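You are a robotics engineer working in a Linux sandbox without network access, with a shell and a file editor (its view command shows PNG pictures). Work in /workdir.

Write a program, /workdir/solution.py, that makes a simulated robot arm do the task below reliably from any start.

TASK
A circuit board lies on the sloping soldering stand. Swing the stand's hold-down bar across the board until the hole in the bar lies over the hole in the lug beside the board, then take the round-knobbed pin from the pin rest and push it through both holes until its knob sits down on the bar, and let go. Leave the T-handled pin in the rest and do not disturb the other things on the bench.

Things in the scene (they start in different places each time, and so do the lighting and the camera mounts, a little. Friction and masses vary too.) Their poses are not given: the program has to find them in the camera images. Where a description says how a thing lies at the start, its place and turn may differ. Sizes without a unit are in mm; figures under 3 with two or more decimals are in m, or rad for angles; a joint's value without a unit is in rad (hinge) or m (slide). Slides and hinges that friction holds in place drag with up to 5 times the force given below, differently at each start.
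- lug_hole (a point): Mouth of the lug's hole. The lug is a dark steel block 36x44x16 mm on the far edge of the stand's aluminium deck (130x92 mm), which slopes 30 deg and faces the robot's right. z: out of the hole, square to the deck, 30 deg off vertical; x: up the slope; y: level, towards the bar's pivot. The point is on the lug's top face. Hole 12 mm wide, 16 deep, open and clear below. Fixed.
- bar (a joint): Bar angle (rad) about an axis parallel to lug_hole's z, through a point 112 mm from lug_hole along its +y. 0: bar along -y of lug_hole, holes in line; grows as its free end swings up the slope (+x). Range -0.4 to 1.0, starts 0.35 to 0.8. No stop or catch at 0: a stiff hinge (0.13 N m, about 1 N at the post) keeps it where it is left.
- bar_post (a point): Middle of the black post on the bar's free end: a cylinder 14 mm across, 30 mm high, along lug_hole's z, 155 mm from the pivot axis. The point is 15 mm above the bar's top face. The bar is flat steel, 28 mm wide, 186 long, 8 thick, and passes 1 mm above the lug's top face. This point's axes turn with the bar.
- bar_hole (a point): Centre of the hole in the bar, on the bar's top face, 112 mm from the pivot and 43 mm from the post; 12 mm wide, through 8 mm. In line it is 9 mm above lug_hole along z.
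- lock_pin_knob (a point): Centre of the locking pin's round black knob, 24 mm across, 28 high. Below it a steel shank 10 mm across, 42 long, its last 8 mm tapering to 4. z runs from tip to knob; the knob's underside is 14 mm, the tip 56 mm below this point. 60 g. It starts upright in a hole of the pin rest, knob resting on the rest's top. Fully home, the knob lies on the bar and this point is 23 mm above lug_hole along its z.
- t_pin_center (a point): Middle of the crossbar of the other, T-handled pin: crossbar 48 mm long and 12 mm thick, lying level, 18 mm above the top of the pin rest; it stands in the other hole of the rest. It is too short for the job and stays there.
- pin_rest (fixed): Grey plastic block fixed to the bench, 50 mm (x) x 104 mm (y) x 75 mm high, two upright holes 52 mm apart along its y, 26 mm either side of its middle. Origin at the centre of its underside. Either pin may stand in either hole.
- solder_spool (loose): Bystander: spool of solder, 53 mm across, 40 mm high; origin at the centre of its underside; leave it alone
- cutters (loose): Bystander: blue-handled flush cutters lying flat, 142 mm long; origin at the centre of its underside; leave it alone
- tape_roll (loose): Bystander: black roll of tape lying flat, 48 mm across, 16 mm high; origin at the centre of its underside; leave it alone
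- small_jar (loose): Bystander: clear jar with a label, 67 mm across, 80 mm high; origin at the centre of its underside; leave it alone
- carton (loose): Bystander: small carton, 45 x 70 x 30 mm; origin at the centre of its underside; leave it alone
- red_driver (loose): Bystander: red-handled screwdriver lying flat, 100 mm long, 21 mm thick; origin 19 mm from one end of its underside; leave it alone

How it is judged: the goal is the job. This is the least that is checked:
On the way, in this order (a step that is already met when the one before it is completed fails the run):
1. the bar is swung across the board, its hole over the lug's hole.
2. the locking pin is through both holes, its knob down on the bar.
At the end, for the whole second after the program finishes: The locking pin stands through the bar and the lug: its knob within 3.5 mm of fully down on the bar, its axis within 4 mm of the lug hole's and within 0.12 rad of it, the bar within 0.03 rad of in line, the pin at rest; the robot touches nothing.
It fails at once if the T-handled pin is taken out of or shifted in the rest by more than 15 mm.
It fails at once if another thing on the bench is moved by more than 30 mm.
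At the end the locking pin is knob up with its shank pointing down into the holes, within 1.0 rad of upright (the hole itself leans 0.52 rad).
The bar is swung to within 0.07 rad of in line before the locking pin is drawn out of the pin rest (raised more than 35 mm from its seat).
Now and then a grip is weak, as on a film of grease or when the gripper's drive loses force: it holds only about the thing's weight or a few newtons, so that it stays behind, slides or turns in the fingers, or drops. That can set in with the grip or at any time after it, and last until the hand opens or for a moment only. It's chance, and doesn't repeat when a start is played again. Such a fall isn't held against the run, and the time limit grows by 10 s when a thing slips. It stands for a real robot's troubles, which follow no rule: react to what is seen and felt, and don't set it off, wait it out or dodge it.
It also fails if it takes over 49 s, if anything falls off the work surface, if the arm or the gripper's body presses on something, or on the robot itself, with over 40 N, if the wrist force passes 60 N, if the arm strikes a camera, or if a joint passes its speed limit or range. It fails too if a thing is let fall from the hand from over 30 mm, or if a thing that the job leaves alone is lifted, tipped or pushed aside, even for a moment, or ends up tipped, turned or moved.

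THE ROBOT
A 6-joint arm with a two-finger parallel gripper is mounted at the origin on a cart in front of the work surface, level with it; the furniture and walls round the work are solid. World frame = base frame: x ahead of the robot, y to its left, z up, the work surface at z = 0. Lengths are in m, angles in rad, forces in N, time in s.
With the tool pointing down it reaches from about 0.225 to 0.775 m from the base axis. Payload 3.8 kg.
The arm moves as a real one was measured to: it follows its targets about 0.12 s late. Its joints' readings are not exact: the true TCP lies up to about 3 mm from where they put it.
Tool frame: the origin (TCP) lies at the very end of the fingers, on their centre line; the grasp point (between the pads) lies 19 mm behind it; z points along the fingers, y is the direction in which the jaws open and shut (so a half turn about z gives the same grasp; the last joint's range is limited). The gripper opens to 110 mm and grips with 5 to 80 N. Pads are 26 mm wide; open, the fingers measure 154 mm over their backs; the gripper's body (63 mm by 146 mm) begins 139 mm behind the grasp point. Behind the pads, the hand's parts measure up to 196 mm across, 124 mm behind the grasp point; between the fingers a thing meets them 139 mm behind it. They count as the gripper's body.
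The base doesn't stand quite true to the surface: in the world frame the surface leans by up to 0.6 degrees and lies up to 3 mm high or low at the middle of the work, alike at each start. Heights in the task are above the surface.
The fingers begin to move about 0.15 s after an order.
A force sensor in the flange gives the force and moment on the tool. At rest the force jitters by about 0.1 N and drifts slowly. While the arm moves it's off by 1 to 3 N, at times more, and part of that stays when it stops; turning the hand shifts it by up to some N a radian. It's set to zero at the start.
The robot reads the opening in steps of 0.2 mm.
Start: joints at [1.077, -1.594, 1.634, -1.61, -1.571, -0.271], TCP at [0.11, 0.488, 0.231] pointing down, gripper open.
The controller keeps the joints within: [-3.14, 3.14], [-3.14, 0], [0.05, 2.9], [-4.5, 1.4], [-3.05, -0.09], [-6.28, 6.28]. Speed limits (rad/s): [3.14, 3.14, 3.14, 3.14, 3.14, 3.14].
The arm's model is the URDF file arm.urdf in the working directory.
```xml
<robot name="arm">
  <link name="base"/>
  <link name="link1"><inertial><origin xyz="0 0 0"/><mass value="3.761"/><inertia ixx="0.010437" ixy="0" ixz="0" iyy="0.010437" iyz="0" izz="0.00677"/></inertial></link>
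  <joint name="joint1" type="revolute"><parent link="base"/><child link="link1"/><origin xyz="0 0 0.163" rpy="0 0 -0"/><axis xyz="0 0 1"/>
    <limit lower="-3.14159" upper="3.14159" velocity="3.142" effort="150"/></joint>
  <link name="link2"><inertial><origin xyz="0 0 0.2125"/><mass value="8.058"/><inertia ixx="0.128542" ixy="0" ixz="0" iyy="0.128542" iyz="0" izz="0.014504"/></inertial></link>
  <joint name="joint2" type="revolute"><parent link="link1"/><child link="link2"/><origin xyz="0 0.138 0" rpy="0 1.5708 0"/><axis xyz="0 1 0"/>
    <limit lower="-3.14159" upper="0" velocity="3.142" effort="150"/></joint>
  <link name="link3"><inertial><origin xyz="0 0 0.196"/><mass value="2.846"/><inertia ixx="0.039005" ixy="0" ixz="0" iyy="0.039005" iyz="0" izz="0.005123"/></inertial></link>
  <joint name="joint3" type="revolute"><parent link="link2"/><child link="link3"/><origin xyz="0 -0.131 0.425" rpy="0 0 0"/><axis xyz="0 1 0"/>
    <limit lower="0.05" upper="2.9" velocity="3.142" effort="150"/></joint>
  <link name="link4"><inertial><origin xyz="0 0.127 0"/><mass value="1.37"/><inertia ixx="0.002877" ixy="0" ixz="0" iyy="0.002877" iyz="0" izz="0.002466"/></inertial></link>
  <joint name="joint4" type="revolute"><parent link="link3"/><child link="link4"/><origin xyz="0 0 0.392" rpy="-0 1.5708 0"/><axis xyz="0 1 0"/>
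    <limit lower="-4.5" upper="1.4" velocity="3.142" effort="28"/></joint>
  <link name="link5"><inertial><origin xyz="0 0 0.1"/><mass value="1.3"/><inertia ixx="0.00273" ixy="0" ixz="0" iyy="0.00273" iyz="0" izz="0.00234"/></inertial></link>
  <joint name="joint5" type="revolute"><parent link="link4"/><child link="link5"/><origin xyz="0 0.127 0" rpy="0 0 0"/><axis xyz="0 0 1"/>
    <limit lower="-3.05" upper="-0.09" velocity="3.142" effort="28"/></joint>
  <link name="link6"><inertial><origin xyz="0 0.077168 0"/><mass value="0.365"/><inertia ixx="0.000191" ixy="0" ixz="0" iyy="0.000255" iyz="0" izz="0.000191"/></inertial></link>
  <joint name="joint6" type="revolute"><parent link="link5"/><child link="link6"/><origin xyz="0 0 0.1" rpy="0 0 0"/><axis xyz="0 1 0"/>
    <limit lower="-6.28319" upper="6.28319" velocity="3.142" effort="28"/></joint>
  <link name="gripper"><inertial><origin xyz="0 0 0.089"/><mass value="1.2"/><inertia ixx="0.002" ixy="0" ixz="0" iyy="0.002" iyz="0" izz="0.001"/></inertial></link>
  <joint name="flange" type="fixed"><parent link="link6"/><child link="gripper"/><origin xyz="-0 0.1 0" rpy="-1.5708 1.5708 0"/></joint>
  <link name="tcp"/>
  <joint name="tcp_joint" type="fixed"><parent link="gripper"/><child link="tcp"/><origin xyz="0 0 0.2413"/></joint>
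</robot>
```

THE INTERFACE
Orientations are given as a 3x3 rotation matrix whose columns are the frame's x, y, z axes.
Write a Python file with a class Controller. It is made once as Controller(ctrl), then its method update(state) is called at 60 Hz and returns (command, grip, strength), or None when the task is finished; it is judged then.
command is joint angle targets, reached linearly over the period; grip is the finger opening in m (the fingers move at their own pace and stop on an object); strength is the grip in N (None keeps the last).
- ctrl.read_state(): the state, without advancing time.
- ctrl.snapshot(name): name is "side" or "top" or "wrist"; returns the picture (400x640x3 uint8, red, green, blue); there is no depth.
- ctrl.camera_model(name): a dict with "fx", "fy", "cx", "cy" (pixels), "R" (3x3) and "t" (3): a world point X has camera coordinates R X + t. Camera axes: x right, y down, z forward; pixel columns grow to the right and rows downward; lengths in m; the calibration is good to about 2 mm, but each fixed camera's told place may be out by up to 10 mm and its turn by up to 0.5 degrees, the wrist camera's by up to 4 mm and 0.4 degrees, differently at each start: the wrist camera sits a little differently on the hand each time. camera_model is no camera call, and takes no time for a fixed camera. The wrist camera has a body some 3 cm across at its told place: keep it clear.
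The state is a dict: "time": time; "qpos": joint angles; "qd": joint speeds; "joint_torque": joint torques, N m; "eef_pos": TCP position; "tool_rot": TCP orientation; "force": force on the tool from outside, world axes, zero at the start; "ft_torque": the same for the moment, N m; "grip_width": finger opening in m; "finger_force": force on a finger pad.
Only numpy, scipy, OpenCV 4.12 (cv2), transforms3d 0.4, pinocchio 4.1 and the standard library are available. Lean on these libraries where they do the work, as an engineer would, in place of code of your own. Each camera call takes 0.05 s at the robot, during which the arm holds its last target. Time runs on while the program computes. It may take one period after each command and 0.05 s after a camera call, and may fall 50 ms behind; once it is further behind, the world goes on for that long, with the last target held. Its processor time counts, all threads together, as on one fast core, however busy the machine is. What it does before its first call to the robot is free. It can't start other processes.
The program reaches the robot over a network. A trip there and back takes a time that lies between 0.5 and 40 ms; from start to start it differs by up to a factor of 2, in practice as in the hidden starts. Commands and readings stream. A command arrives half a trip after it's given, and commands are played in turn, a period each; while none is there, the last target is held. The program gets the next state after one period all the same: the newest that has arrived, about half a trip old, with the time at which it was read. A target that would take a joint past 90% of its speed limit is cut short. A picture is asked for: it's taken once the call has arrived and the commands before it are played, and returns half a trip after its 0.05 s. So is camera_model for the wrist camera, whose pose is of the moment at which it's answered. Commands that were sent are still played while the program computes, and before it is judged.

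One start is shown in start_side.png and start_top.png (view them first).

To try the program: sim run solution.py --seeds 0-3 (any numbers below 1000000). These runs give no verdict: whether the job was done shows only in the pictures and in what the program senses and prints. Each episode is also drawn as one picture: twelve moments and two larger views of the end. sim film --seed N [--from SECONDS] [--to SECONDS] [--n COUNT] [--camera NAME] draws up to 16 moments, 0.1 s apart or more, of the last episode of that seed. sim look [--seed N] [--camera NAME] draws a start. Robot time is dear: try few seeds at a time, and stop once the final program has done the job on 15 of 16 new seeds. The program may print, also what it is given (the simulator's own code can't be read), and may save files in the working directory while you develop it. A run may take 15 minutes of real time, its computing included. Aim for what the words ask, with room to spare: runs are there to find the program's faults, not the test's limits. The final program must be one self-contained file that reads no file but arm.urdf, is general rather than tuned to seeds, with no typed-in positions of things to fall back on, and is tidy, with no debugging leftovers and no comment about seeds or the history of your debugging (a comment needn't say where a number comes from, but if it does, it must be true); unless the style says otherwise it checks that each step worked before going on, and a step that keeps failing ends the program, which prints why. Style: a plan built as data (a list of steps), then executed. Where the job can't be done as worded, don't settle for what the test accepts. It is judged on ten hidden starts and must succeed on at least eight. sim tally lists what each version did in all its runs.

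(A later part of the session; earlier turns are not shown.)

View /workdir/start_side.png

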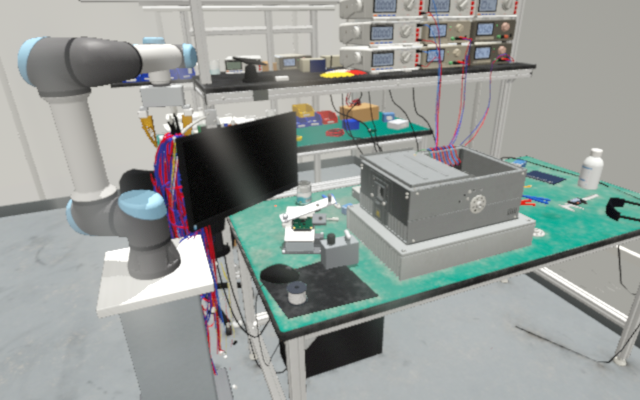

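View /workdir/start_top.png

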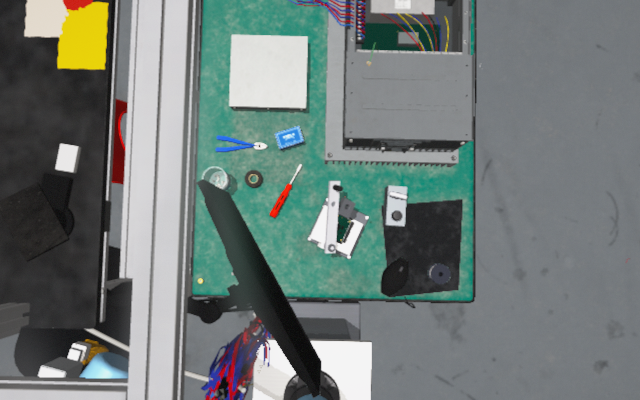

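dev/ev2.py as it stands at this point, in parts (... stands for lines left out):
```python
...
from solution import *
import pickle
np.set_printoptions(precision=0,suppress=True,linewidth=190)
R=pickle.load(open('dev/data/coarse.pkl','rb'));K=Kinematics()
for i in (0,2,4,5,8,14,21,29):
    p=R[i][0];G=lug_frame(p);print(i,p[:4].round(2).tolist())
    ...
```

```bash
cd /workdir; cat > solution.py <<'E'
"""Swing the soldering stand's hold-down bar shut and lock it with the round-knobbed pin.

The top camera finds the stand and the pin rest roughly; the wrist camera then measures each thing
from close by, by fitting a model of its edges. The job itself is PLAN, a list of steps near the end
of the file, which Controller executes.

Units are m, rad, N and s, except that the shapes of things are written in mm. Poses are 4x4 matrices.
"""
from collections import Counter
from dataclasses import dataclass
from itertools import product
from typing import Callable, Optional

import cv2
import numpy as np
import pinocchio as pin
from numpy.linalg import inv, norm
from scipy.interpolate import CubicSpline
from scipy.optimize import least_squares

cv2.setNumThreads(1)

MM = 1e-3
PERIOD = 1 / 60


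class Trouble(Exception):
    """A step did not work; the message says why."""


class PinLost(Trouble):
    """The pin is not where the step needs it."""


def require(condition, otherwise, kind=Trouble):
    if not condition:
        raise kind(otherwise)


# ------------------------------------------------------------------------------------------- poses

def frame(xyz=(0, 0, 0), turn=(0, 0, 0)):
    """A pose from a position and a rotation vector."""
    T = np.eye(4)
    T[:3, :3] = pin.exp3(np.array(turn, float))
    T[:3, 3] = xyz
    return T


def up(height):
    return frame((0, 0, height))


def yaw(angle):
    return frame(turn=(0, 0, angle))


def pitch(angle):
    return frame(turn=(0, angle, 0))


def place(T, points):
    return np.asarray(points) @ T[:3, :3].T + T[:3, 3]


def between(A, B, share):
    """The pose a share of the way along the straight line from A to B."""
    T = frame(A[:3, 3] + share * (B[:3, 3] - A[:3, 3]), share * pin.log3(B[:3, :3] @ A[:3, :3].T))
    T[:3, :3] = T[:3, :3] @ A[:3, :3]
    return T


def grasp(tilt):
    """The tool pointing down a thing's z axis, jaws along its y, wrist and camera leaning to its -x."""
    return pitch(-tilt) @ frame(turn=(np.pi, 0, 0))


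# ---------------------------------------------------------------------------- shapes of the things

@dataclass
class Solid:
    """A convex body given by its corners. A prism along z also has samples of its top rim, which is
    what is measured of it; a body without a rim is measured by its outline.
    `shade` is how it looks in View.features."""
    corners: np.ndarray
    shade: Optional[tuple] = None
    rim: Optional[np.ndarray] = None
    tangent: Optional[np.ndarray] = None
    depth: float = 0.0


def wire(*points):
    """A bare edge through the given points."""
    rim, tangent = [], []
    for a, b in zip(np.array(points[:-1], float), np.array(points[1:], float)):
        length = norm(b - a)
        for distance in np.arange(3, length - 2.9, 3):
            rim.append(a + (b - a) * distance / length)
            tangent.append((b - a) / length)
    return Solid(np.empty((0, 3)), None, np.array(rim) * MM, np.array(tangent))


def box(x, y, z, shade):
    edge = wire(*[(x[i], y[j], z[1]) for i, j in ((0, 0), (1, 0), (1, 1), (0, 1), (0, 0))])
    return Solid(np.array(list(product(x, y, z))) * MM, shade, edge.rim, edge.tangent, (z[1] - z[0]) * MM)


def circle(radius, z, y=0):
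    angle = np.linspace(0, 2 * np.pi, 24, endpoint=False)
    return np.c_[radius * np.cos(angle), y + radius * np.sin(angle), np.full(len(angle), z)]


def hole(radius, z, y=0):
    clockwise = np.cross(circle(1, 0), (0, 0, 1))
    return Solid(np.empty((0, 3)), None, circle(radius, z[1], y) * MM, clockwise, (z[1] - z[0]) * MM)


def turned(*profile, y=0, shade=None):
    """A round body about z, from the (radius, z) points of its profile."""
    return Solid(np.vstack([circle(radius, z, y) for radius, z in profile]) * MM, shade)


# Shades are (greenness, brightness relative to the mat).
MAT, MAT_OR_PAD = (1, 0), (0.6, -0.4)
BRIGHT, LIGHT, GREY, BLACK, BOARD = (0, 0.55), (0, 0.2), (0, -0.2), (0, -1.1), (1, -1)

SLOPE = np.pi / 6
LUG_HEIGHT = 0.098
PIVOT_TO_HOLE, PIVOT_TO_POST = 0.112, 0.155
BAR_TOP = 0.009
POST_RADIUS = 0.007
REST_HEIGHT, REST_HOLE = 0.075, 0.026
KNOB_RADIUS, KNOB_HEIGHT, SHANK_LENGTH = 0.012, 0.028, 0.042
PAD_HALF_WIDTH = 0.013
PAD_GIVE = 0.0015       # a pad touches a thing this far outside the opening that is read

# Each list runs from the back to the front, as seen from above.
STAND = [box((-74, 55.4), (20.7, 112), (-20, -12), BRIGHT),             # deck
         box((-33.5, 13.9), (27.2, 89.4), (-12, -10.6), BOARD),         # circuit board
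         box((-18, 18), (-18, 26), (-16, 0), GREY),                     # lug
         hole(6, (-16, 0))]
BAR = [box((-14, 14), (-171, 15), (1, 9), BRIGHT),
       hole(6, (1, 9), y=-112),
       turned((10, 9), (10, 12)),                                       # washer on the pivot
       turned((7, 9), (7, 38), y=-155, shade=BLACK)]                    # post
REST = box((-25, 25), (-52, 52), (-75, 0), LIGHT)
SHANK = turned((2, -42), (5, -34), (5, 0), shade=LIGHT)                 # the pin's origin is under its knob
KNOB = turned((10, 0), (12, 2), (12, 26), (10, 28), shade=BLACK)


def lug_frame(stand):
    """stand: the lug hole's x, y, z, the bearing from pivot to hole, two small leans, the bar's angle."""
    return frame(stand[:3], (*stand[4:6], 0)) @ yaw(stand[3] + np.pi / 2) @ pitch(-SLOPE)


def bar_frame(stand, angle):
    return lug_frame(stand) @ frame((0, PIVOT_TO_HOLE, 0), (0, 0, angle))


def stand_parts(stand):
    lug, bar = lug_frame(stand), bar_frame(stand, stand[6])
    return [(solid, lug) for solid in STAND] + [(solid, bar) for solid in BAR]


def rest_frame(rest):
    """rest: x, y, z of the middle of its top, its turn (+y is the knob's end), two small leans, and
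    the knob's x and y off the middle of its hole."""
    return frame(rest[:3], (*rest[4:6], 0)) @ yaw(rest[3])


def pin_in_rest(rest):
    return rest_frame(rest) @ frame((rest[6], REST_HOLE + rest[7], 0))


def rest_parts(rest):
    return [(REST, rest_frame(rest)), (KNOB, pin_in_rest(rest))]


def pin_on_bench(lying):
    """lying: x, y, z of the bench under the knob, the bearing from tip to knob, the shank's droop.
    The pin's x axis points down."""
    height = KNOB_RADIUS * (np.cos(lying[4]) + np.sin(lying[4]))
    return frame(lying[:3]) @ up(height) @ yaw(lying[3]) @ pitch(np.pi / 2 - lying[4]) @ up(-KNOB_HEIGHT / 2)


def pin_parts(T):
    return [(SHANK, T), (KNOB, T)]


def lying_parts(lying):
    return pin_parts(pin_on_bench(lying))


def finger_edges(opening):
    """The edges of both fingers that the wrist camera sees against the background, in the tool frame."""
    back = ((6, -12), (17.5, -36), (23.5, -52), (31.8, -76))       # (thickness, z)
    edges = []
    for side in (1, -1):
        y = side * opening / 2 / MM
        edges += [wire((-13, y + side * 0.6, 0), (13, y + side * 0.6, 0)),
                  wire((13, y, -10), (13, y, -75)),
                  wire(*[(-13, y + side * thickness, z) for thickness, z in back])]
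    return edges


def hand_hulls(opening):
    """Corners of the convex pieces of the hand that hide things from the wrist camera."""
    section = ((0, 0), (2, 0), (19, -36), (45, -120), (0, -120))   # (thickness, z)
    fingers = [[(x, side * (opening / 2 / MM + thickness), z) for x in (-13.5, 13.5) for thickness, z in section]
               for side in (1, -1)]
    body = list(product((-25, 40), (-100, 100), (-140, -180)))
    return [np.array(hull) * MM for hull in (*fingers, body)]


# ------------------------------------------------------------------------------------------ vision

class View:
    """A picture, with the pose of the camera that took it and the pieces of the hand in front of it.
    A `model` is a function from parameters to parts: (Solid, pose) pairs, from the back to the front."""

    def __init__(self, image, lens, camera, hulls=()):
        self.image = image.astype(np.float32)
        self.focal = np.array([lens["fx"], lens["fy"]])
        self.centre = np.array([lens["cx"], lens["cy"]])
        self.camera, self.to_camera = camera, inv(camera)
        self.hidden = np.ones(image.shape[:2], np.uint8)
        self.hidden[3:-3, 3:-3] = 0
        for hull in hulls:
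            self.cover(self.hidden, hull)

    def project(self, points):
        seen = place(self.to_camera, points)
        return seen[:, :2] / seen[:, 2:] * self.focal + self.centre

    def point_at(self, pixel, height):
        ray = self.camera[:3, :3] @ np.r_[(pixel - self.centre) / self.focal, 1]
        return self.camera[:3, 3] + ray * (height - self.camera[2, 3]) / ray[2]

    def hull(self, points):
        return cv2.convexHull(self.project(points).astype(np.float32))[:, 0]

    def cover(self, mask, points):
        hull = np.round(self.hull(points)).astype(np.int32)
        cv2.fillConvexPoly(mask, hull, 1)
        cv2.polylines(mask, [hull], True, 1, 4)

    def region(self, *bodies):
        """Which pixels the convex bodies, each given by its corners, take up."""
        mask = np.zeros_like(self.hidden)
        for corners in bodies:
            self.cover(mask, corners)
        return mask > 0

    def features(self):
        """Greenness and log brightness relative to the mat: both change little with the lighting."""
        red, green, blue = cv2.split(self.image)
        greenness = np.clip((green - red) / (green + red + 10) / 0.15, 0, 1)
        level = np.log(red + green + blue + 15)
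        mat = np.median(level[::4, ::4][greenness[::4, ::4] > 0.9])
        return cv2.merge([greenness, np.clip(level - mat, -1.2, 0.7)])

    def mat(self):
        """Which pixels show the green mat, lit or shaded."""
        red, green, blue = cv2.split(cv2.blur(self.image, (3, 3)))
        return (green > 1.06 * red + 2) & (green > 0.97 * blue)

    def search(self, model, guesses, span, ground):
        """Paint the model at each guess and slide it up to span pixels over the picture.
        Returns the best guess, moved to its match, and the score (1: just as painted)."""
        features, span = self.features(), np.array(span)
        best, best_score = None, -np.inf
        for guess in guesses:
            patches = [(self.hull(place(T, solid.corners)), solid.shade) for solid, T in model(guess) if solid.shade]
            corners = np.vstack([hull for hull, _ in patches])
            origin = np.floor(corners.min(0)).astype(int) - 4
            size = np.ceil(corners.max(0)).astype(int) + 5 - origin
            painting = np.full((*size[::-1], 2), ground, np.float32)
            used = np.zeros(size[::-1], np.uint8)
            for hull, shade in patches:
                hull = np.round((hull - origin) * 16).astype(np.int32)
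                cv2.fillConvexPoly(painting, hull, shade, shift=4)
                cv2.fillConvexPoly(used, hull, 1, shift=4)
            used = cv2.dilate(used, np.ones((7, 7), np.uint8))
            weights = (painting - painting[used > 0].mean(0)) * used[..., None]
            window = cv2.warpAffine(features, np.c_[np.eye(2), span - origin], (size + 2 * span).tolist(),
                                    flags=cv2.INTER_NEAREST)
            _, score, _, at = cv2.minMaxLoc(cv2.matchTemplate(window, weights, cv2.TM_CCORR) / (weights ** 2).sum())
            if score > best_score:
                best, best_score = np.array(guess, float), score
                best[:3] = self.point_at(self.project([best[:3]])[0] + at - span, best[2])
        return best, best_score

    def rim_samples(self, solid, T):
        top = self.project(place(T, solid.rim))
        along = self.project(place(T, solid.rim + 1e-4 * solid.tangent)) - top
        along /= norm(along, axis=1, keepdims=True)
        # A wall that is seen only a few pixels wide blurs into the rim above it.
        to_eye = place(inv(T), self.camera[:3, 3]) - solid.rim
        wall_shows = (to_eye * np.cross(solid.tangent, (0, 0, 1))).sum(1) > 0
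        wall = self.project(place(T, solid.rim - (0, 0, solid.depth))) - top
        wall_width = np.abs(wall[:, 0] * along[:, 1] - wall[:, 1] * along[:, 0]) * wall_shows
        sharp = (wall_width < 0.7) | (wall_width > 4)
        return solid.rim[sharp], top[sharp], along[sharp]

    def outline_samples(self, solid, T):
        pixels = self.project(place(T, solid.corners))
        loop = cv2.convexHull(pixels.astype(np.float32), returnPoints=False)[:, 0]
        loop = np.r_[loop, loop[0]]
        sides = np.diff(pixels[loop], axis=0)
        lengths = norm(sides, axis=1)
        starts = np.r_[0, np.cumsum(lengths)]
        at = np.arange(1, starts[-1], 2)
        side = np.searchsorted(starts, at) - 1
        share = ((at - starts[side]) / lengths[side])[:, None]
        points = solid.corners[loop[side]] * (1 - share) + solid.corners[loop[side + 1]] * share
        return points, self.project(place(T, points)), sides[side] / lengths[side, None]

    def expected_edges(self, parts):
        """The edge samples that should show: for each, its part's index, its point in that part's
        frame, its pixel and the edge's normal in the picture."""
        covered = self.hidden.copy()
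        samples = []
        for index, (solid, T) in reversed(list(enumerate(parts))):
            points, pixels, along = (self.outline_samples if solid.rim is None else self.rim_samples)(solid, T)
            u, v = np.clip(np.round(pixels), 0, np.array(covered.shape[::-1]) - 1).astype(int).T
            shows = covered[v, u] == 0
            samples.append((np.full(shows.sum(), index), points[shows], pixels[shows], along[shows, ::-1] * (-1, 1)))
            if len(solid.corners):
                self.cover(covered, place(T, solid.corners))
        return [np.concatenate(column) for column in zip(*samples)]

    def nearest_edges(self, pixels, normals, reach):
        """How far along each normal the best colour edge within reach lies, and its contrast (0: none)."""
        steps = np.arange(-reach - 1.5, reach + 1.6, 0.5)
        line = pixels[:, None] + steps[:, None] * normals[:, None]
        along = normals[:, None, ::-1] * (1, -1)
        profile = np.mean([cv2.remap(self.image, (line + side * along).astype(np.float32), None, cv2.INTER_LINEAR)
                           for side in (-1, 0, 1)], axis=0)
        contrast = norm(profile[:, 3:] - profile[:, :-3], axis=2)
        before, here, after, at = contrast[:, :-2], contrast[:, 1:-1], contrast[:, 2:], steps[1:-4] + 0.75
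        score = np.sqrt(here) * ((here >= before) & (here > after) & (here > 8)) * np.exp(-0.5 * (at / reach) ** 2)
        best = score.argmax(1)
        before, here, after = (values[np.arange(len(best)), best] for values in (before, here, after))
        offsets = at[best] + 0.25 * (before - after) / np.minimum(before - 2 * here + after, -1e-6)
        return np.clip(offsets, -reach, reach), here * (score.max(1) > 0)

    def agreement(self, parts):
        """From 0 to 1, how clearly the picture has edges where the parts have theirs."""
        _, _, pixels, normals = self.expected_edges(parts)
        if len(pixels) < 10:
            return 0.0
        offsets, contrast = self.nearest_edges(pixels, normals, 2.5)
        return np.mean(np.minimum(contrast / 40, 1) * np.exp(-0.5 * (offsets / 1.5) ** 2))

    def fit(self, model, guess, spread, reaches=(5, 3, 1.5)):
        """Adjust the model's parameters, known to about guess +- spread, until its edges lie on the
        picture's. Returns them and the share of the expected edges that were found within a pixel."""
        guess, spread = np.array(guess, float), np.array(spread, float)
        change, share = np.zeros(len(guess)), 0.0
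        for reach in reaches:
            part, points, pixels, normals = self.expected_edges(model(guess + change * spread))
            if len(points) < 10:
                return guess, 0.0
            offsets, contrast = self.nearest_edges(pixels, normals, reach)
            targets = pixels + offsets[:, None] * normals

            def misses(change):
                poses = np.array([T for _, T in model(guess + change * spread)])[part]
                world = np.einsum("nij,nj->ni", poses[:, :3, :3], points) + poses[:, :3, 3]
                return ((self.project(world) - targets) * normals).sum(1)[contrast > 0]

            def residuals(change):
                """Cauchy loss on the edges, plain squares on the prior."""
                miss = misses(change) / (0.25 * reach)
                return np.r_[np.sign(miss) * np.sqrt(np.log1p(miss ** 2)), change]

            change = least_squares(residuals, change, method="lm", ftol=1e-3, xtol=1e-3).x
            share = np.sum(np.abs(misses(change)) < 1) / len(points)
        return guess + change * spread, share


def told_camera(lens):
    T = np.eye(4)
    T[:3, :3], T[:3, 3] = lens["R"], lens["t"]
    return inv(T)


def camera_on_hand(image, lens, told_mount, opening):
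    """The wrist camera's true pose in the tool frame, from where it sees the yellow fingers."""
    red, green, blue = cv2.split(image.astype(np.float32))
    yellow = np.clip(600 * (np.minimum(red, 1.3 * green) - blue) / (red + green + blue + 30), 0, 100)
    view = View(cv2.merge([yellow] * 3), lens, told_mount)
    edges = finger_edges(opening)

    def mount(error):
        return told_mount @ frame(error[:3], error[3:])

    def fingers(error):
        shift = told_mount @ inv(mount(error))
        return [(edge, shift) for edge in edges]

    error, share = view.fit(fingers, np.zeros(6), [0.002] * 3 + [0.004] * 3, reaches=(10, 4, 1.5))
    require(share > 0.6, "the wrist camera does not see the fingers where they should be")
    return mount(error)


def measure_pin(view, expected, slides, turns=None):
    """The pose of a pin that may have slid along its axis from the expected pose and, if its shank
    shows, turned about its y axis. The pose is None if no knob is seen there."""
    def pose(slip):
        return expected @ frame((slip[0], slip[1], slip[2] + KNOB_HEIGHT / 2)) @ pitch(slip[3]) @ up(-KNOB_HEIGHT / 2)

    def knob(slip):
        return [(KNOB, pose(slip))]

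    def whole_pin(slip):
        return pin_parts(pose(slip))

    slide = max(slides, key=lambda slide: view.agreement(knob((0, 0, slide, 0))) - 2 * abs(slide))
    slip, share = view.fit(knob, (0, 0, slide, 0), (0.0003, 0.001, 0.004, 0.005), reaches=(3, 1.5))
    if share < 0.5:
        return None
    if turns is not None:
        turn = max(turns, key=lambda turn: view.agreement(whole_pin((*slip[:3], turn))) - 0.15 * abs(turn))
        slip, _ = view.fit(whole_pin, (*slip[:3], turn), (0.0003, 0.0005, 0.003, 0.02), reaches=(2, 1.5))
    return pose(slip)


# --------------------------------------------------------------------------------------------- arm

@dataclass
class KeepOut:
    """A box that the robot stays out of. Gaps to it count `trust` times, as it is known that much better."""
    pose: np.ndarray
    low: tuple
    high: tuple
    trust: float = 1.0

    def gaps(self, centres, radii):
        local = (centres - self.pose[:3, 3]) @ self.pose[:3, :3]
        return (norm(local - np.clip(local, self.low, self.high), axis=1) - radii) * self.trust


def beads(start, end, radius, count):
    return np.c_[np.linspace(start, end, count), np.full(count, radius)]


# The fixed furniture that the arm works between.
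FURNITURE = [KeepOut(frame((0.332, 0.116, 0), (0, 0, 0.532)), (-0.248, -0.012, 0.098), (0.248, 0.012, 0.392)),  # monitor
             KeepOut(frame(), (0.655, -0.355, 0), (1.2, -0.055, 0.29)),     # instrument case
             KeepOut(frame(), (0.63, -0.37, 0), (1.2, -0.015, 0.1))]        # its plinth

# The arm as spheres (x, y, z, radius) in its joints' frames, and the hand in the tool frame.
LINK_SPHERES = {2: np.vstack([beads((0, -0.1, 0), (0, 0.01, 0), 0.06, 4), beads((0, 0, 0), (0, 0, 0.425), 0.05, 18)]),
                3: beads((0, 0, 0), (0, 0, 0.392), 0.042, 14),
                4: beads((0, -0.02, 0), (0, 0.127, 0), 0.042, 6),
                5: beads((0, 0, -0.02), (0, 0, 0.1), 0.042, 5),
                6: beads((0, -0.02, 0), (0, 0.1, 0), 0.042, 5)}
HAND_SPHERES = np.vstack([beads((0, -0.05, -0.19), (0, 0.05, -0.19), 0.042, 5),         # body
                          beads((0, -0.05, -0.14), (0, 0.05, -0.14), 0.025, 6),         # finger brackets
                          beads((0, 0.02, -0.01), (0, 0.045, -0.12), 0.015, 8),         # fingers
                          beads((0, -0.02, -0.01), (0, -0.045, -0.12), 0.015, 8),
                          [(-0.068, 0, -0.222, 0.022)]])                                # camera

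# Joint angles: above the bench with room all round; the way there from the start, over the monitor and
# under the overhead beam; and drawn back out of the top camera's view.
ABOVE_BENCH = np.array([-0.58, -1.69, 1.6, -1.48, -1.57, 2.56])
CROSSING = np.array([(1.4, -2.45, 1.85, -1.95, -1.25, 0.63), (-0.08, -2.4, 1.9, -2.2, -1.58, 1.57), ABOVE_BENCH])
STOOD_BACK = np.array([-0.82, -2.02, 1.76, -1.31, -1.57, 2.4])

AMPLE_ROOM = 0.04


def spline(waypoints):
    return CubicSpline(np.linspace(0, 1, len(waypoints)), waypoints, bc_type="natural")


def best_of(options, merit):
    """The option with the highest merit, and that merit."""
    return max(((option, merit(option)) for option in options), key=lambda pair: pair[1])


class Kinematics:
    def __init__(self):
        self.model = pin.buildModelFromUrdf("arm.urdf")
        self.data = self.model.createData()
        self.tcp = self.model.getFrameId("tcp")

    def pose(self, q):
        pin.framesForwardKinematics(self.model, self.data, q)
        return self.data.oMf[self.tcp].homogeneous

    def joints(self, T, near=ABOVE_BENCH):
        """The joint angles for a tool pose, or None if it is out of reach."""
        q = near.copy()
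        for _ in range(30):
            now = self.pose(q)
            error = np.r_[T[:3, 3] - now[:3, 3], pin.log3(T[:3, :3] @ now[:3, :3].T)]
            if np.abs(error).max() < 1e-5:
                inside = (q > self.model.lowerPositionLimit + 0.05) & (q < self.model.upperPositionLimit - 0.05)
                return q if inside.all() else None
            J = pin.computeFrameJacobian(self.model, self.data, q, self.tcp, pin.LOCAL_WORLD_ALIGNED)
            step = np.linalg.solve(J.T @ J + 1e-6 * np.eye(6), J.T @ error)
            q += step * min(1, 0.5 / np.abs(step).max())
        return None

    def gap(self, q, things=()):
        """The gap between the robot and the furniture or the things, up to AMPLE_ROOM. The upper arm
        can never be far from the monitor and strays least from its plan, so its gap counts double."""
        groups = [(self.pose(q), HAND_SPHERES)]
        groups += [(self.data.oMi[joint].homogeneous, LINK_SPHERES[joint]) for joint in (6, 5, 4, 3, 2)]
        centres = np.vstack([place(T, spheres[:, :3]) for T, spheres in groups])
        radii = np.concatenate([spheres[:, 3] for _, spheres in groups])
        gaps = np.min([keep_out.gaps(centres, radii) for keep_out in (*FURNITURE, *things)], axis=0)
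        gaps[-len(LINK_SPHERES[2]):] *= 2
        return min(gaps.min(), AMPLE_ROOM)

    def room(self, poses, things=()):
        """The smallest gap with the tool at any of the poses."""
        return min(-1.0 if q is None else self.gap(q, things) for q in map(self.joints, poses))

    def route(self, start, goal, things):
        """A joint path that bends towards ABOVE_BENCH as far as it needs to stay clear."""
        def path(bend):
            middle = (start + goal) / 2
            middle[:5] += bend * (ABOVE_BENCH - middle)[:5]
            return spline([start, middle, goal])

        def merit(bend):
            return min(self.gap(q, things) for q in path(bend)(np.linspace(0.1, 0.9, 9))) - 0.01 * bend

        bend, room = best_of((0, 0.25, 0.5, 1), merit)
        require(room > -0.005, "there is no clear way for the arm")
        return path(bend)


class Robot:
    """Motions and senses. Motions are generators that yield once per control period."""

    def __init__(self, ctrl):
        self.ctrl = ctrl
        self.kinematics = Kinematics()
        self.state = ctrl.read_state()
        self.q = np.array(self.state["qpos"])
        self.opening = self.width
        self.lens = ctrl.camera_model("wrist")
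        self.mount = inv(self.pose) @ told_camera(self.lens)

    @property
    def pose(self):
        return self.kinematics.pose(np.array(self.state["qpos"]))

    @property
    def target(self):
        return self.kinematics.pose(self.q)

    @property
    def width(self):
        return self.state["grip_width"]

    @property
    def force(self):
        return np.array(self.state["force"])

    def calibrate_wrist_camera(self):
        self.mount = camera_on_hand(self.ctrl.snapshot("wrist"), self.lens, self.mount, self.width)

    def wrist_view(self):
        pose = self.pose
        return View(self.ctrl.snapshot("wrist"), self.lens, pose @ self.mount,
                    [place(pose, hull) for hull in hand_hulls(self.width)])

    def top_view(self):
        lens = self.ctrl.camera_model("top")
        return View(self.ctrl.snapshot("top"), lens, told_camera(lens))

    def joints(self, T, near):
        q = self.kinematics.joints(T, near)
        require(q is not None, "the pose is out of reach")
        return q

    def settle(self):
        """Wait until the arm has caught up with its target, or rests against something."""
        recent = []
        for _ in range(45):
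            yield
            recent = recent[-7:] + [self.state["qpos"]]
            if np.abs(recent[-1] - self.q).max() < 3e-4 or len(recent) == 8 and np.ptp(recent, axis=0).max() < 2e-4:
                return

    def set_fingers(self, opening):
        """Move the fingers and wait until they arrive or stop on something."""
        self.opening = opening
        widths = []
        while abs(self.width - opening) > 0.6 * MM and (len(widths) < 27 or np.ptp(widths[-8:]) > 0.5 * MM):
            widths.append(self.width)
            yield

    def follow(self, path, seconds, force_limit=15.0):
        """Take the joints along path(0..1); if the hand meets more than force_limit, back off and give up."""
        bias, trail = self.force, [self.q]
        for u in np.linspace(0, 1, round(seconds / PERIOD) + 1)[1:]:
            self.q = path(u * u * (3 - 2 * u))
            trail.append(self.q)
            yield
            force = norm(self.force - bias)
            if force > force_limit:
                for self.q in trail[:-25:-1]:
                    yield
                yield from self.settle()
                raise Trouble(f"the hand ran into something ({force:.0f} N)")

    def trace(self, poses, seconds, force_limit=15.0):
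        """Take the tool along poses(0..1)."""
        yield from self.follow(lambda share: self.joints(poses(share), self.q), seconds, force_limit)

    def move(self, goal, speed=0.1):
        """A short straight move."""
        start = self.target
        distance, angle = norm(goal[:3, 3] - start[:3, 3]), norm(pin.log3(goal[:3, :3] @ start[:3, :3].T))
        yield from self.trace(lambda share: between(start, goal, share), 0.25 + max(distance / speed, angle / 0.8))

    def travel(self, goal, things, speed=0.25):
        """A long move to the joint angles `goal`, round the furniture and the things; ends at rest."""
        path = self.kinematics.route(self.q, goal, things)
        stations = path(np.linspace(0, 1, 9))
        distance = norm(np.diff([self.kinematics.pose(q)[:3, 3] for q in stations], axis=0), axis=1).sum()
        angle = np.abs(np.diff(stations, axis=0)).max() * (len(stations) - 1)
        yield from self.follow(path, 0.3 + max(distance / speed, angle / 1.2))
        yield from self.settle()

    def go(self, T, things, speed=0.25):
        yield from self.travel(self.joints(T, ABOVE_BENCH), things, speed)

    def push(self, direction, distance, speed, stop_force, bias):
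        """Advance slowly, giving way to sideways forces, until something resists with stop_force.
        Returns whether something did."""
        T = self.target
        for _ in range(round(distance / speed / PERIOD)):
            force = self.force - bias
            resistance = -force @ direction
            if resistance > stop_force:
                return True
            sideways = force + resistance * direction
            give = sideways * max(0, 1 - 2.5 / max(norm(sideways), 1e-6)) * 0.3 * MM
            T[:3, 3] += (direction * speed / (1 + max(0, norm(force) - 5) / 3) + give) * PERIOD
            self.q = self.joints(T, self.q)
            yield
        return False


# --------------------------------------------------------------------------------------------- job

GRIP_FORCE = 20.0
POST_OPENING = 0.034        # the fingers straddle the post without gripping it
KNOB_OPENING = 0.04
GRIP_HEIGHT = 0.009         # of the finger tips above the face that the post or the knob stands on
ABOVE_POST = 0.05
LOOK_HEIGHT = 0.08
CARRY_GAP = 0.055           # under the pin's tip, when it leaves the rest and when it reaches the bar
AIM_GAP = 0.02
ENTRY_DEPTH = 0.018         # takes the tip through the bar and into the lug
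DOWN = np.array([0.0, 0.0, -1.0])

# Angles between the hand and the pin's axis: for an upright pin, and the most that can still be inserted.
UPRIGHT_TILTS, LYING_TILTS = (0.15, 0.25, 0.35), (0.7, 0.8, 0.9)

STAND_SPREAD = (0.01, 0.01, 0.005, 0.05, 0.008, 0.008, 0.1)
REST_SPREAD = (0.01, 0.01, 0.006, 0.1, 0.008, 0.008, 0.001, 0.001)
LYING_SPREAD = (0.005, 0.005, 0.002, 0.15, 0.1)
SLIDES, TURNS = np.arange(-0.022, 0.023, 0.002), np.linspace(-0.5, 0.5, 21)

# The part of the bench that the top camera searches.
WORK_AREA = np.array(list(product((0.3, 0.75), (-0.4, 0.25), (0.0,))))


class Job:
    """What is known about the scene, and the actions and checks that PLAN is made of."""

    def __init__(self, robot):
        self.robot, self.kinematics = robot, robot.kinematics
        self.first_view = None      # the top camera's picture of the start
        self.top_error = None       # where the top camera puts a thing, less where the arm finds it
        self.stand = self.rest = self.lying = None
        self.post_hand = None       # the tool's turn on the post
        self.hand_angle = None      # where the hand is on the post's arc
        self.shortfall = 0.0        # how far the bar lags behind a push
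        self.pick = None            # the tool's pose for gripping the pin
        self.held = None            # the pin's pose in the tool frame
        self.roll = None            # the hand's turn about the pin at the stand; None if it can't insert
        self.unloaded = None        # the force reading before the pin meets the bar
        self.proud = None           # how far the pin, let go, stands above its seat
        self.false_leads = []       # places where the fallen pin was looked for in vain

    def things(self):
        """The stand and the pin rest, as obstacles."""
        lug = lug_frame(self.stand)
        base = frame((*self.stand[:2], 0)) @ yaw(self.stand[3] + np.pi / 2)
        return [KeepOut(base, (-0.07, -0.01, 0), (0.06, 0.122, 0.018), 3),
                KeepOut(lug, (-0.075, 0.02, -0.07), (0.056, 0.125, 0), 3),
                KeepOut(bar_frame(self.stand, self.stand[6]), (-0.018, -0.171, -0.016), (0.018, 0.015, 0.015), 3),
                KeepOut(bar_frame(self.stand, self.stand[6]), (-0.007, -0.162, 0), (0.007, -0.148, 0.039), 3),
                KeepOut(rest_frame(self.rest), (-0.025, -0.052, -0.075), (0.025, 0.052, 0.028), 3)]

    # Getting there

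    def survey(self):
        self.robot.calibrate_wrist_camera()
        view = self.first_view = self.robot.top_view()
        x, y, _ = WORK_AREA.mean(0)
        span = np.ptp(view.project(WORK_AREA), axis=0).astype(int) // 2 - 15
        guesses = [(x, y, LUG_HEIGHT, bearing, 0, 0, 0.57) for bearing in np.arange(-1.1, 0.3, 0.15)]
        stand, _ = view.search(stand_parts, guesses, span, MAT)
        guesses = [(*stand[:3], stand[3] + turn, 0, 0, angle)
                   for turn in np.linspace(-0.15, 0.15, 7) for angle in np.linspace(0.37, 0.78, 6)]
        self.stand, score = view.search(stand_parts, guesses, (6, 6), MAT)
        require(score > 0.4, "the top camera does not show the stand")
        # The pin rest is looked for on the side that the deck faces.
        side = (WORK_AREA[:, 1].min() + self.stand[1] - 0.06) / 2
        span[0] = np.ptp(view.project([(x, side, 0), (x, WORK_AREA[:, 1].min(), 0)])[:, 0])
        guesses = [(x, side, REST_HEIGHT, end + turn, 0, 0, 0, 0)
                   for end in (-np.pi / 2, np.pi / 2) for turn in np.linspace(-0.45, 0.45, 7)]
        self.rest, score = view.search(rest_parts, guesses, span, MAT_OR_PAD)
        require(score > 0.4, "the top camera does not show the pin rest")
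        yield

    def cross(self):
        yield from self.robot.follow(spline([self.robot.q, *CROSSING]), 3.8, force_limit=25)

    # The bar

    def over_post(self, angle, height):
        return bar_frame(self.stand, angle) @ frame((0, -PIVOT_TO_POST, BAR_TOP + height))

    def measure_stand(self, view, guess=None):
        level = (self.stand if guess is None else guess) * (1, 1, 1, 1, 0, 0, 1)
        stand, share = view.fit(stand_parts, level, STAND_SPREAD)
        require(share > 0.55, f"the stand is not where it was expected ({share:.0%} of its edges found)")
        self.stand = stand

    def find_stand(self):
        stations = [self.over_post(*at) for at in product((0, self.stand[6]), (GRIP_HEIGHT, LOOK_HEIGHT))]

        def hand(roll, tilt):
            return yaw(roll - np.pi / 2) @ grasp(tilt)

        def merit(option):
            roll, tilt = option
            return self.kinematics.room([T @ hand(roll, tilt) for T in stations]) - 0.01 * (abs(roll) + abs(tilt - 0.1))

        option, _ = best_of(product((-0.4, -0.2, 0, 0.2, 0.4), (0, 0.1, 0.2, 0.3)), merit)
        self.post_hand = hand(*option)
        self.robot.opening = POST_OPENING
        yield from self.robot.go(self.over_post(self.stand[6], LOOK_HEIGHT + 0.015) @ self.post_hand, self.things())
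        view, rough = self.robot.wrist_view(), self.stand
        guesses = [rough + (0, 0, 0, turn, 0, 0, swing) for turn in (-0.04, 0, 0.04) for swing in (-0.06, 0, 0.06)]
        self.measure_stand(view, view.search(stand_parts, guesses, (35, 35), MAT)[0])
        if self.top_error is None:
            self.top_error = (rough - self.stand)[:3] * (1, 1, 0)

    def straddle_post(self):
        self.hand_angle = self.stand[6]
        yield from self.robot.move(self.over_post(self.hand_angle, ABOVE_POST) @ self.post_hand, speed=0.2)
        yield from self.robot.move(self.over_post(self.hand_angle, GRIP_HEIGHT) @ self.post_hand, speed=0.07)

    def swing_bar(self):
        """Push the post round with the inside of one finger, allowing for what the last push fell short."""
        play = (POST_OPENING / 2 + PAD_GIVE - POST_RADIUS) / abs(self.post_hand[0, 1]) / PIVOT_TO_POST
        start, end = self.hand_angle, -np.sign(self.stand[6]) * play - self.shortfall
        yield from self.robot.trace(lambda s: self.over_post(start + s * (end - start), GRIP_HEIGHT) @ self.post_hand,
                                    0.4 + 2.4 * abs(end - start), force_limit=20)
        yield from self.robot.settle()
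        self.hand_angle = end
        view = self.robot.wrist_view()
        guesses = [np.r_[self.stand[:6], angle] for angle in np.r_[0, np.arange(-0.1, self.stand[6] + 0.1, 0.02)]]
        self.measure_stand(view, best_of(guesses, lambda stand: view.agreement(stand_parts(stand)))[0])
        self.shortfall += np.clip(self.stand[6], -0.03, 0.03)

    def check_swing(self, tolerance=0.006):
        require(abs(self.stand[6]) < tolerance, f"the bar is {self.stand[6]:.3f} rad out of line")

    def leave_post(self):
        yield from self.robot.move(self.over_post(self.stand[6], GRIP_HEIGHT + 0.003) @ self.post_hand, speed=0.2)
        yield from self.robot.move(self.over_post(self.stand[6], ABOVE_POST) @ self.post_hand, speed=0.2)
        yield from self.robot.settle()

    def check_bar(self):
        self.measure_stand(self.robot.wrist_view())
        self.check_swing(tolerance=0.012)

    # Taking the pin from the rest

    def seat(self, gap, roll=0.0):
        """The pose of the pin in the stand, with its knob a gap above the bar."""
        return lug_frame(self.stand) @ up(BAR_TOP + gap) @ yaw(roll - np.pi / 2)

    def best_roll(self, hand, rolls):
        """The turn about the pin that gives most room at the stand to a hand so placed on the pin."""
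        return best_of(rolls, lambda roll: self.kinematics.room(
            [self.seat(gap, roll) @ hand for gap in (0, SHANK_LENGTH + CARRY_GAP)]) - 0.01 * abs(roll - np.mean(rolls)))

    def rest_grip(self, roll, tilt):
        """The tool's pose on the knob in the rest, jaws across the rest and camera towards the robot."""
        T = pin_in_rest(self.rest)
        return T @ yaw(np.copysign(np.pi / 2, T[0, 1]) + roll) @ up(GRIP_HEIGHT) @ grasp(tilt)

    def find_pin(self):
        options = []
        for tilt in UPRIGHT_TILTS:
            pick_roll, pick_room = best_of(np.linspace(-0.3, 0.3, 5), lambda roll: self.kinematics.room(
                [up(height) @ self.rest_grip(roll, tilt) for height in (0, LOOK_HEIGHT)]) - 0.01 * abs(roll))
            roll, room = self.best_roll(up(GRIP_HEIGHT) @ grasp(tilt), np.linspace(-1.2, 1.2, 9))
            options.append((min(pick_room, room) + 0.03 * tilt, tilt, pick_roll, roll))
        _, tilt, pick_roll, self.roll = max(options)
        self.robot.opening = KNOB_OPENING
        yield from self.robot.go(up(LOOK_HEIGHT) @ self.rest_grip(pick_roll, tilt), self.things())
        view = self.robot.wrist_view()
        guesses = [self.rest + (0, 0, 0, turn, 0, 0, 0, 0) for turn in (-0.08, 0, 0.08)]
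        rest, _ = view.search(rest_parts, guesses, (35, 35), MAT_OR_PAD)
        rest, share = view.fit(rest_parts, rest * (1, 1, 1, 1, 0, 0, 0, 0), REST_SPREAD)
        require(share > 0.5, f"the pin rest is not where it was expected ({share:.0%} of its edges found)")
        knob = view.region(place(pin_in_rest(rest), KNOB.corners))
        require(np.median(view.features()[knob, 1]) < -0.45, "the pin is not in the rest", PinLost)
        self.rest = rest
        self.pick = self.rest_grip(pick_roll, tilt)

    def grip_pin(self):
        yield from self.robot.move(up(0.03) @ self.pick, speed=0.2)
        yield from self.robot.move(self.pick, speed=0.06)
        yield from self.robot.settle()
        yield from self.robot.set_fingers(0)
        self.held = inv(self.robot.pose) @ pin_in_rest(self.rest)
        self.held[1, 3] = 0

    def holding(self):
        return abs(self.robot.width / 2 + PAD_GIVE - KNOB_RADIUS) < 0.002

    def check_held(self):
        require(self.holding(), "the knob is not between the fingers", PinLost)

    def check_grip(self):
        self.check_held()
        require(self.robot.state["finger_force"] > GRIP_FORCE / 2, "the grip is weak")

    def measure_held(self, view, turns=None):
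        """Update the pin's pose in the hand from a picture. Returns how far it has slid."""
        self.check_held()
        tool, before = self.robot.pose, self.held
        seen = measure_pin(view, tool @ before, SLIDES, turns)
        require(seen is not None, "the knob is not seen in the hand")
        self.held = inv(tool) @ seen
        return (inv(before) @ self.held)[2, 3]

    def draw_pin(self):
        """Raise the pin by half its shank, so that it is still in its hole if it does not follow."""
        yield from self.robot.move(up(SHANK_LENGTH / 2) @ self.pick, speed=0.06)
        yield from self.robot.settle()

    def check_draw(self):
        self.check_grip()
        slide = self.measure_held(self.robot.wrist_view())
        require(abs(slide) < 0.005, f"the pin slid {abs(slide) / MM:.0f} mm in the fingers")

    def put_pin_back(self):
        if self.holding():
            drop = (self.robot.pose @ self.held)[2, 3] - self.rest[2]
            yield from self.robot.push(DOWN, max(drop - 0.002, 0), 0.02, 6, self.robot.force)
        yield from self.robot.set_fingers(KNOB_OPENING)
        yield from self.robot.move(up(LOOK_HEIGHT) @ self.pick)

    def lift_pin(self):
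        yield from self.robot.move(up(SHANK_LENGTH + CARRY_GAP) @ self.pick, speed=0.12)

    # Putting it in the stand

    def at_stand(self, tip_gap, aside=0.0):
        """The tool's pose that puts the pin's tip a gap above the bar's hole, or aside down the slope."""
        shift = frame(-aside * lug_frame(self.stand)[:3, 0])
        return shift @ self.seat(SHANK_LENGTH + tip_gap, self.roll) @ inv(self.held)

    def depth(self):
        """How far the pin's tip is below the bar's top."""
        return -place(inv(self.seat(0)) @ self.robot.pose @ self.held, (0, 0, -SHANK_LENGTH))[2]

    def carry_pin(self):
        """Stop beside the bar, where the bright shank shows against the bench, to see how it is held."""
        yield from self.robot.go(self.at_stand(CARRY_GAP, aside=0.035), self.things(), speed=0.2)
        self.measure_held(self.robot.wrist_view(), TURNS)

    def aim_pin(self):
        yield from self.robot.move(self.at_stand(AIM_GAP))
        yield from self.robot.settle()
        view = self.robot.wrist_view()
        self.measure_held(view)
        view.cover(view.hidden, place(self.robot.pose @ self.held, np.vstack([KNOB.corners, SHANK.corners])))
        self.measure_stand(view)

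    def enter_holes(self):
        yield from self.robot.move(self.at_stand(0.005), speed=0.05)
        yield from self.robot.settle()
        self.unloaded = self.robot.force
        yield from self.robot.push(-self.seat(0)[:3, 2], 0.005 + ENTRY_DEPTH, 0.016, 7, self.unloaded)
        yield from self.robot.settle()

    def check_entry(self):
        self.measure_held(self.robot.wrist_view())
        require(self.depth() > ENTRY_DEPTH - 0.008, "the pin's tip missed the hole")

    def back_off(self):
        """A tip that is stopped by the bar lies on it, which tells how far the pin is from the camera."""
        tool, normal = self.robot.pose, self.seat(0)[:3, 2]
        if (self.robot.force - self.unloaded) @ normal > 3:
            sight = place(tool @ self.held, (0, 0, -SHANK_LENGTH)) - (tool @ self.robot.mount)[:3, 3]
            shift = sight * self.depth() / (sight @ normal)
            self.held = inv(tool) @ frame(shift * min(1, 0.008 / max(norm(shift), 1e-6))) @ tool @ self.held
        yield from self.robot.move(frame(normal * (ENTRY_DEPTH + AIM_GAP)) @ self.robot.target, speed=0.06)

    def push_home(self):
        axis, left = -self.seat(0)[:3, 2], SHANK_LENGTH - self.depth()
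        if not (yield from self.robot.push(axis, left - 0.003, 0.02, 10, self.unloaded)):
            yield from self.robot.push(axis, 0.007, 0.006, 5, self.unloaded)
        yield from self.robot.settle()

    def check_home(self):
        left = SHANK_LENGTH - self.depth()
        require(left < 0.003, f"the pin stuck {left / MM:.0f} mm short of its seat")

    def let_go(self):
        yield from self.robot.set_fingers(KNOB_OPENING - 0.004)
        yield from self.robot.move(frame(self.seat(0)[:3, 2] * 0.06) @ self.robot.target)
        yield from self.robot.settle()

    def check_seat(self):
        view = self.robot.wrist_view()
        self.measure_stand(view)
        # A free pin leans down the slope by the play in the holes.
        seated = frame(-0.001 * lug_frame(self.stand)[:3, 0]) @ self.seat(0)
        seen = measure_pin(view, seated, np.arange(0, SHANK_LENGTH, 0.002))
        require(seen is not None, "the pin is not in the stand", PinLost)
        self.proud = (inv(seated) @ seen)[2, 3]
        require(self.proud < 0.0025, f"the knob stands {self.proud / MM:.0f} mm above the bar")
        self.check_swing(tolerance=0.03)

    def press_knob(self):
        def on_knob(gap):
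            return lug_frame(self.stand) @ up(BAR_TOP + self.proud + KNOB_HEIGHT + gap) @ self.post_hand

        self.robot.opening = 0
        yield from self.robot.go(on_knob(0.04), self.things())
        yield from self.robot.move(on_knob(0.008))
        yield from self.robot.settle()
        yield from self.robot.push(-self.seat(0)[:3, 2], self.proud + 0.015, 0.012, 12, self.robot.force)

    # Rescuing a fallen pin

    def spot_pin(self):
        """Stand back and find what is new on the bench: less green or much brighter than at the start."""
        self.robot.opening = KNOB_OPENING
        yield from self.robot.move(up(0.05) @ self.robot.target, speed=0.2)
        yield from self.robot.travel(STOOD_BACK, self.things(), speed=0.35)
        view = self.robot.top_view()
        change = view.features() - self.first_view.features()
        new = (change[..., 0] < -0.45) & self.first_view.mat() | (change[..., 1] > 0.8) & ~view.mat()
        margin = np.array(list(product((-0.008, 0.008), (-0.008, 0.008), (0,)))) + self.top_error
        explained = [place(T, solid.corners) for solid, T in stand_parts(self.stand)[len(STAND):] if solid.shade]
        explained += [place(rest_frame(self.rest), np.c_[REST.corners[:, :2], REST.corners[:, 2] / -3])]
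        explained += [circle(0.03, 0) + lead for lead in self.false_leads]
        new &= view.region(WORK_AREA) & ~view.region(*[(body[:, None] + margin).reshape(-1, 3) for body in explained])
        _, count, _, pixel = cv2.minMaxLoc(cv2.GaussianBlur(new.astype(np.float32), (0, 0), 5))
        require(count > 0.05, "the pin is nowhere to be seen on the bench")
        x, y, _ = view.point_at(np.array(pixel), KNOB_RADIUS) - self.top_error
        self.lying = np.array([x, y, self.stand[2] - LUG_HEIGHT, 0, 0.1])

    def inspect_pin(self):
        spot, things = self.lying[:3], self.things()
        views = [frame(spot) @ yaw(turn) @ grasp(tilt) @ frame((0.015, 0, -0.15))
                 for tilt in (0, 0.2, -0.2, 0.4) for turn in (0, -0.8, 0.8)]
        yield from self.robot.go(best_of(views, lambda T: self.kinematics.room([T], things))[0], things, speed=0.35)
        view = self.robot.wrist_view()
        fits = []
        for bearings in np.linspace(-np.pi, np.pi, 32, endpoint=False).reshape(4, -1):
            rough, score = view.search(lying_parts, [(*spot, bearing, 0.1) for bearing in bearings], (40, 40), MAT_OR_PAD)
            lying, share = view.fit(lying_parts, rough, LYING_SPREAD)
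            fits.append((share + score, share, lying))
        _, share, lying = max(fits, key=lambda fit: fit[0])
        if share < 0.6:
            self.false_leads.append(spot)
        require(share >= 0.6, "what lies there is not the pin", PinLost)
        self.lying = lying
        # The fingers come down on either side of the knob, onto the mat or the dark pad.
        beside = [place(pin_on_bench(lying), list(product((KNOB_RADIUS,), (side * 0.02, side * 0.027), (0.002, 0.026))))
                  for side in (1, -1)]
        bare = view.mat() | (view.features()[..., 1] < -0.4) | view.region(place(pin_on_bench(lying), KNOB.corners))
        require(bare[view.region(*beside)].mean() > 0.85, "the pin lies too close to something else")

    def bench_grip(self, lying, tilt, half_turn=0.0):
        """The tool's pose with the finger tips beside the lying pin's knob, just above the bench."""
        T = pin_on_bench(lying) @ up(KNOB_HEIGHT / 2) @ grasp(tilt) @ yaw(half_turn)
        T[2, 3] = lying[2] + PAD_HALF_WIDTH * abs(T[2, 0]) + 0.001
        return T

    def bench_room(self, grip):
        return self.kinematics.room([up(height) @ grip for height in (0, 0.06, 0.13)], self.things())

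    def slanted_grips(self):
        """For each tilt on a lying pin, the best roll at the stand and the room that it leaves."""
        return {tilt: self.best_roll(up(KNOB_HEIGHT / 2) @ grasp(tilt), np.linspace(-2.2, -0.6, 11))
                for tilt in LYING_TILTS}

    def pick_up_pin(self):
        """Grip at a slant if there is room for it, as only then can the pin be inserted; else upright."""
        robot, at_stand = self.robot, self.slanted_grips()
        tilt, room = best_of(LYING_TILTS, lambda tilt: min(
            self.bench_room(self.bench_grip(self.lying, tilt)), at_stand[tilt][1]))
        self.pick, self.roll = self.bench_grip(self.lying, tilt), at_stand[tilt][0]
        if room < 0.008:
            grips = [self.bench_grip(self.lying, np.pi / 2 - self.lying[4] + lean, half_turn)
                     for lean in (0, -0.25, 0.25, -0.5, 0.5) for half_turn in (0, np.pi)]
            (self.pick, room), self.roll = best_of(grips, self.bench_room), None
        require(room > 0.003, "there is no room for the hand where the pin lies")
        yield from robot.go(up(0.13) @ self.pick, self.things(), speed=0.35)
        yield from robot.move(up(0.007) @ self.pick, speed=0.15)
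        yield from robot.settle()
        require((yield from robot.push(DOWN, 0.015, 0.01, 4, robot.force)), "the fingers did not find the bench")
        tool = robot.pose
        self.lying[2] = tool[2, 3] - PAD_HALF_WIDTH * abs(tool[2, 0])
        yield from robot.move(up(0.001) @ tool)
        yield from robot.settle()
        self.lying, _ = robot.wrist_view().fit(lying_parts, self.lying, (0.003, 0.003, 0.0003, 0.03, 0.03))
        yield from robot.set_fingers(0)
        # Closing centres the pin between the pads and turns it parallel to them.
        seen = inv(robot.pose) @ pin_on_bench(self.lying)
        x_axis_up = 0 if seen[1, 1] < 0 else np.pi
        self.held = frame(seen[:3, 3] * (1, 0, 1)) @ pitch(np.arctan2(seen[0, 2], seen[2, 2])) @ yaw(np.pi - x_axis_up)
        yield from robot.move(up(0.13) @ self.pick, speed=0.15)

    def turn_pin(self):
        """Lay the pin down on bare mat, turned so that there is room to grip it at a slant."""
        robot, things = self.robot, self.things()
        bare = cv2.erode(self.first_view.mat().astype(np.uint8), cv2.getStructuringElement(cv2.MORPH_ELLIPSE, (37, 37)))
        tilt, _ = best_of(self.slanted_grips().items(), lambda item: min(item[1][1], 0.02) + 0.01 * item[0])[0]
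        options = []
        for x, y in product(*[np.arange(low, high, 0.03) for low, high in zip(WORK_AREA[0, :2], WORK_AREA[-1, :2])]):
            u, v = self.first_view.project([(x, y, 0) + self.top_error])[0].astype(int)
            if bare[v, u]:
                options += [np.array([x, y, *self.lying[2:]]) + (0, 0, 0, turn, 0) for turn in np.arange(0, 6.2, 0.4)]
        require(options, "there is no bare place to lay the pin down")

        def tool(lying):
            return pin_on_bench(lying) @ inv(pin_on_bench(self.lying)) @ self.pick

        options.sort(key=lambda lying: -self.kinematics.room([self.bench_grip(lying, tilt)], things))
        lying, room = best_of(options[:20], lambda lying: min(
            self.bench_room(self.bench_grip(lying, tilt)), self.bench_room(tool(lying))))
        require(room > 0.008, "there is no place to lay the pin down with room to grip it")
        yield from robot.go(up(0.13) @ tool(lying), things)
        self.check_held()
        yield from robot.move(up(0.006) @ tool(lying), speed=0.15)
        yield from robot.settle()
        yield from robot.push(DOWN, 0.012, 0.01, 4, robot.force)
        yield from robot.set_fingers(KNOB_OPENING)
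        yield from robot.move(up(0.13) @ tool(lying), speed=0.2)
        self.lying = lying


# -------------------------------------------------------------------------------------------- plan

@dataclass
class Step:
    """`action` moves the robot and `check` tests the result; either may raise Trouble. The other
    fields name where the plan goes on: after success (by default with the next step), after Trouble
    (by default with this step again) and after PinLost (by default as after Trouble)."""
    name: str
    action: Callable
    check: Optional[Callable] = None
    then: Optional[str] = None
    on_trouble: Optional[str] = None
    on_pin_lost: Optional[str] = None
    only_if: Optional[Callable] = None
    tries: int = 3


FINISHED = "finished"

PLAN = [
    Step("survey the bench", Job.survey),
    Step("cross over the monitor", Job.cross, tries=1),
    Step("find the stand", Job.find_stand),
    Step("straddle the post", Job.straddle_post, on_trouble="find the stand"),
    Step("swing the bar", Job.swing_bar, Job.check_swing, tries=6),
    Step("leave the post", Job.leave_post, Job.check_bar, on_trouble="straddle the post"),
    Step("find the pin", Job.find_pin, on_pin_lost="spot the fallen pin"),
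    Step("grip the pin", Job.grip_pin, Job.check_grip, on_trouble="put the pin back"),
    Step("draw the pin", Job.draw_pin, Job.check_draw, on_trouble="put the pin back", tries=4),
    Step("lift the pin", Job.lift_pin, Job.check_held, on_pin_lost="find the pin"),
    Step("carry the pin", Job.carry_pin, on_pin_lost="spot the fallen pin"),
    Step("aim the pin", Job.aim_pin, on_pin_lost="let go"),
    Step("enter the holes", Job.enter_holes, Job.check_entry, on_trouble="back off", on_pin_lost="let go", tries=4),
    Step("push the pin home", Job.push_home, Job.check_home, on_trouble="let go"),
    Step("let go", Job.let_go, Job.check_seat, then=FINISHED, on_trouble="press the knob",
         on_pin_lost="spot the fallen pin"),

    # Remedies
    Step("put the pin back", Job.put_pin_back, then="find the pin"),
    Step("back off", Job.back_off, then="carry the pin"),
    Step("press the knob", Job.press_knob, then="let go"),
    Step("spot the fallen pin", Job.spot_pin, tries=2),
    Step("inspect the fallen pin", Job.inspect_pin, on_pin_lost="spot the fallen pin"),
    Step("pick up the fallen pin", Job.pick_up_pin, Job.check_held, on_trouble="spot the fallen pin"),
    Step("turn the fallen pin", Job.turn_pin, then="inspect the fallen pin", on_pin_lost="spot the fallen pin",
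         only_if=lambda job: job.roll is None, tries=2),
    Step("carry the rescued pin", Job.carry_pin, then="aim the pin", on_pin_lost="spot the fallen pin"),
]


class Controller:
    def __init__(self, ctrl):
        self.robot = Robot(ctrl)
        self.job = Job(self.robot)
        self.periods = self.execute(PLAN)

    def say(self, text):
        print(f"{self.robot.state['time']:5.1f} s  {text}")

    def execute(self, plan):
        """Run the plan, yielding once per control period."""
        names = [step.name for step in plan] + [FINISHED]
        failures, index = Counter(), 0
        while index < len(plan):
            step, following = plan[index], names[index + 1]
            if step.only_if is None or step.only_if(self.job):
                try:
                    yield from step.action(self.job)
                    if step.check:
                        step.check(self.job)
                    following = step.then or following
                except Trouble as trouble:
                    failures[step.name] += 1
                    self.say(f"{step.name}: {trouble}")
                    if failures[step.name] >= step.tries:
                        self.say(f"giving up: '{step.name}' has used up its tries")
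                        return
                    following = isinstance(trouble, PinLost) and step.on_pin_lost or step.on_trouble or step.name
            index = names.index(following)
        self.say(f"done: knob {self.job.proud / MM:.1f} mm above its seat, bar {self.job.stand[6]:.3f} rad out of line")

    def update(self, state):
        self.robot.state = state
        try:
            next(self.periods)
        except StopIteration:
            return None
        return self.robot.q, self.robot.opening, GRIP_FORCE
E
python3 - <<'E'
s=open('/workdir/dev/hooks.py').read()
s=s.replace("if k != 'robot'}; d['mount']","if k not in ('robot','kinematics','first_view')}; d['mount']")
s+='''
_mh = Job.measure_held
def _mh2(self, view, turns=None):
    b = self.held; r = _mh(self, view, turns); D = inv(b) @ self.held
    print('      held moved', np.round(D[:3, 3] * 1000, 1).tolist(), 'turn %.3f' % pin.log3(D[:3, :3])[1], 'roll', self.roll and round(self.roll, 2), 'tilt %.2f' % np.arccos(-self.held[2, 2])); return r
Job.measure_held = _mh2
def _wrap(step):
    a = step.action
    def f(job):
        print(f"{job.robot.state['time']:5.1f} > {step.name}"); return a(job)
    step.action = f
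for _s in PLAN: _wrap(_s)
'''
open('/workdir/dev/hooks.py','w').write(s)
E
cat > dev/top40.py <<'E'
import sys,pickle,numpy as np,glob,os,time;os.chdir('/workdir');sys.path.insert(0,'/workdir')
from solution import *
np.set_printoptions(precision=3,suppress=True,linewidth=190)
D=[pickle.load(open(f,'rb')) for f in sorted(glob.glob('dev/data/p0_*.pkl'))][1];R=pickle.load(open('dev/data/coarse.pkl','rb'))
class C:
    def read_state(s):return D['state']
    def camera_model(s,n):return D[n][1]
    def snapshot(s,n):return cv2.imread(f'dev/looks/{n}_{s.i}.png')[:,:,::-1]
for i in range(40):
    c=C();c.i=i;j=Job(Robot(c));t=time.process_time();list(j.survey());print(i,(j.stand-R[i][0])[[0,1,3,6]],(j.rest[:4]-R[i][1])[[0,1,3]],round(time.process_time()-t,2))
E
python3 dev/top40.py
```

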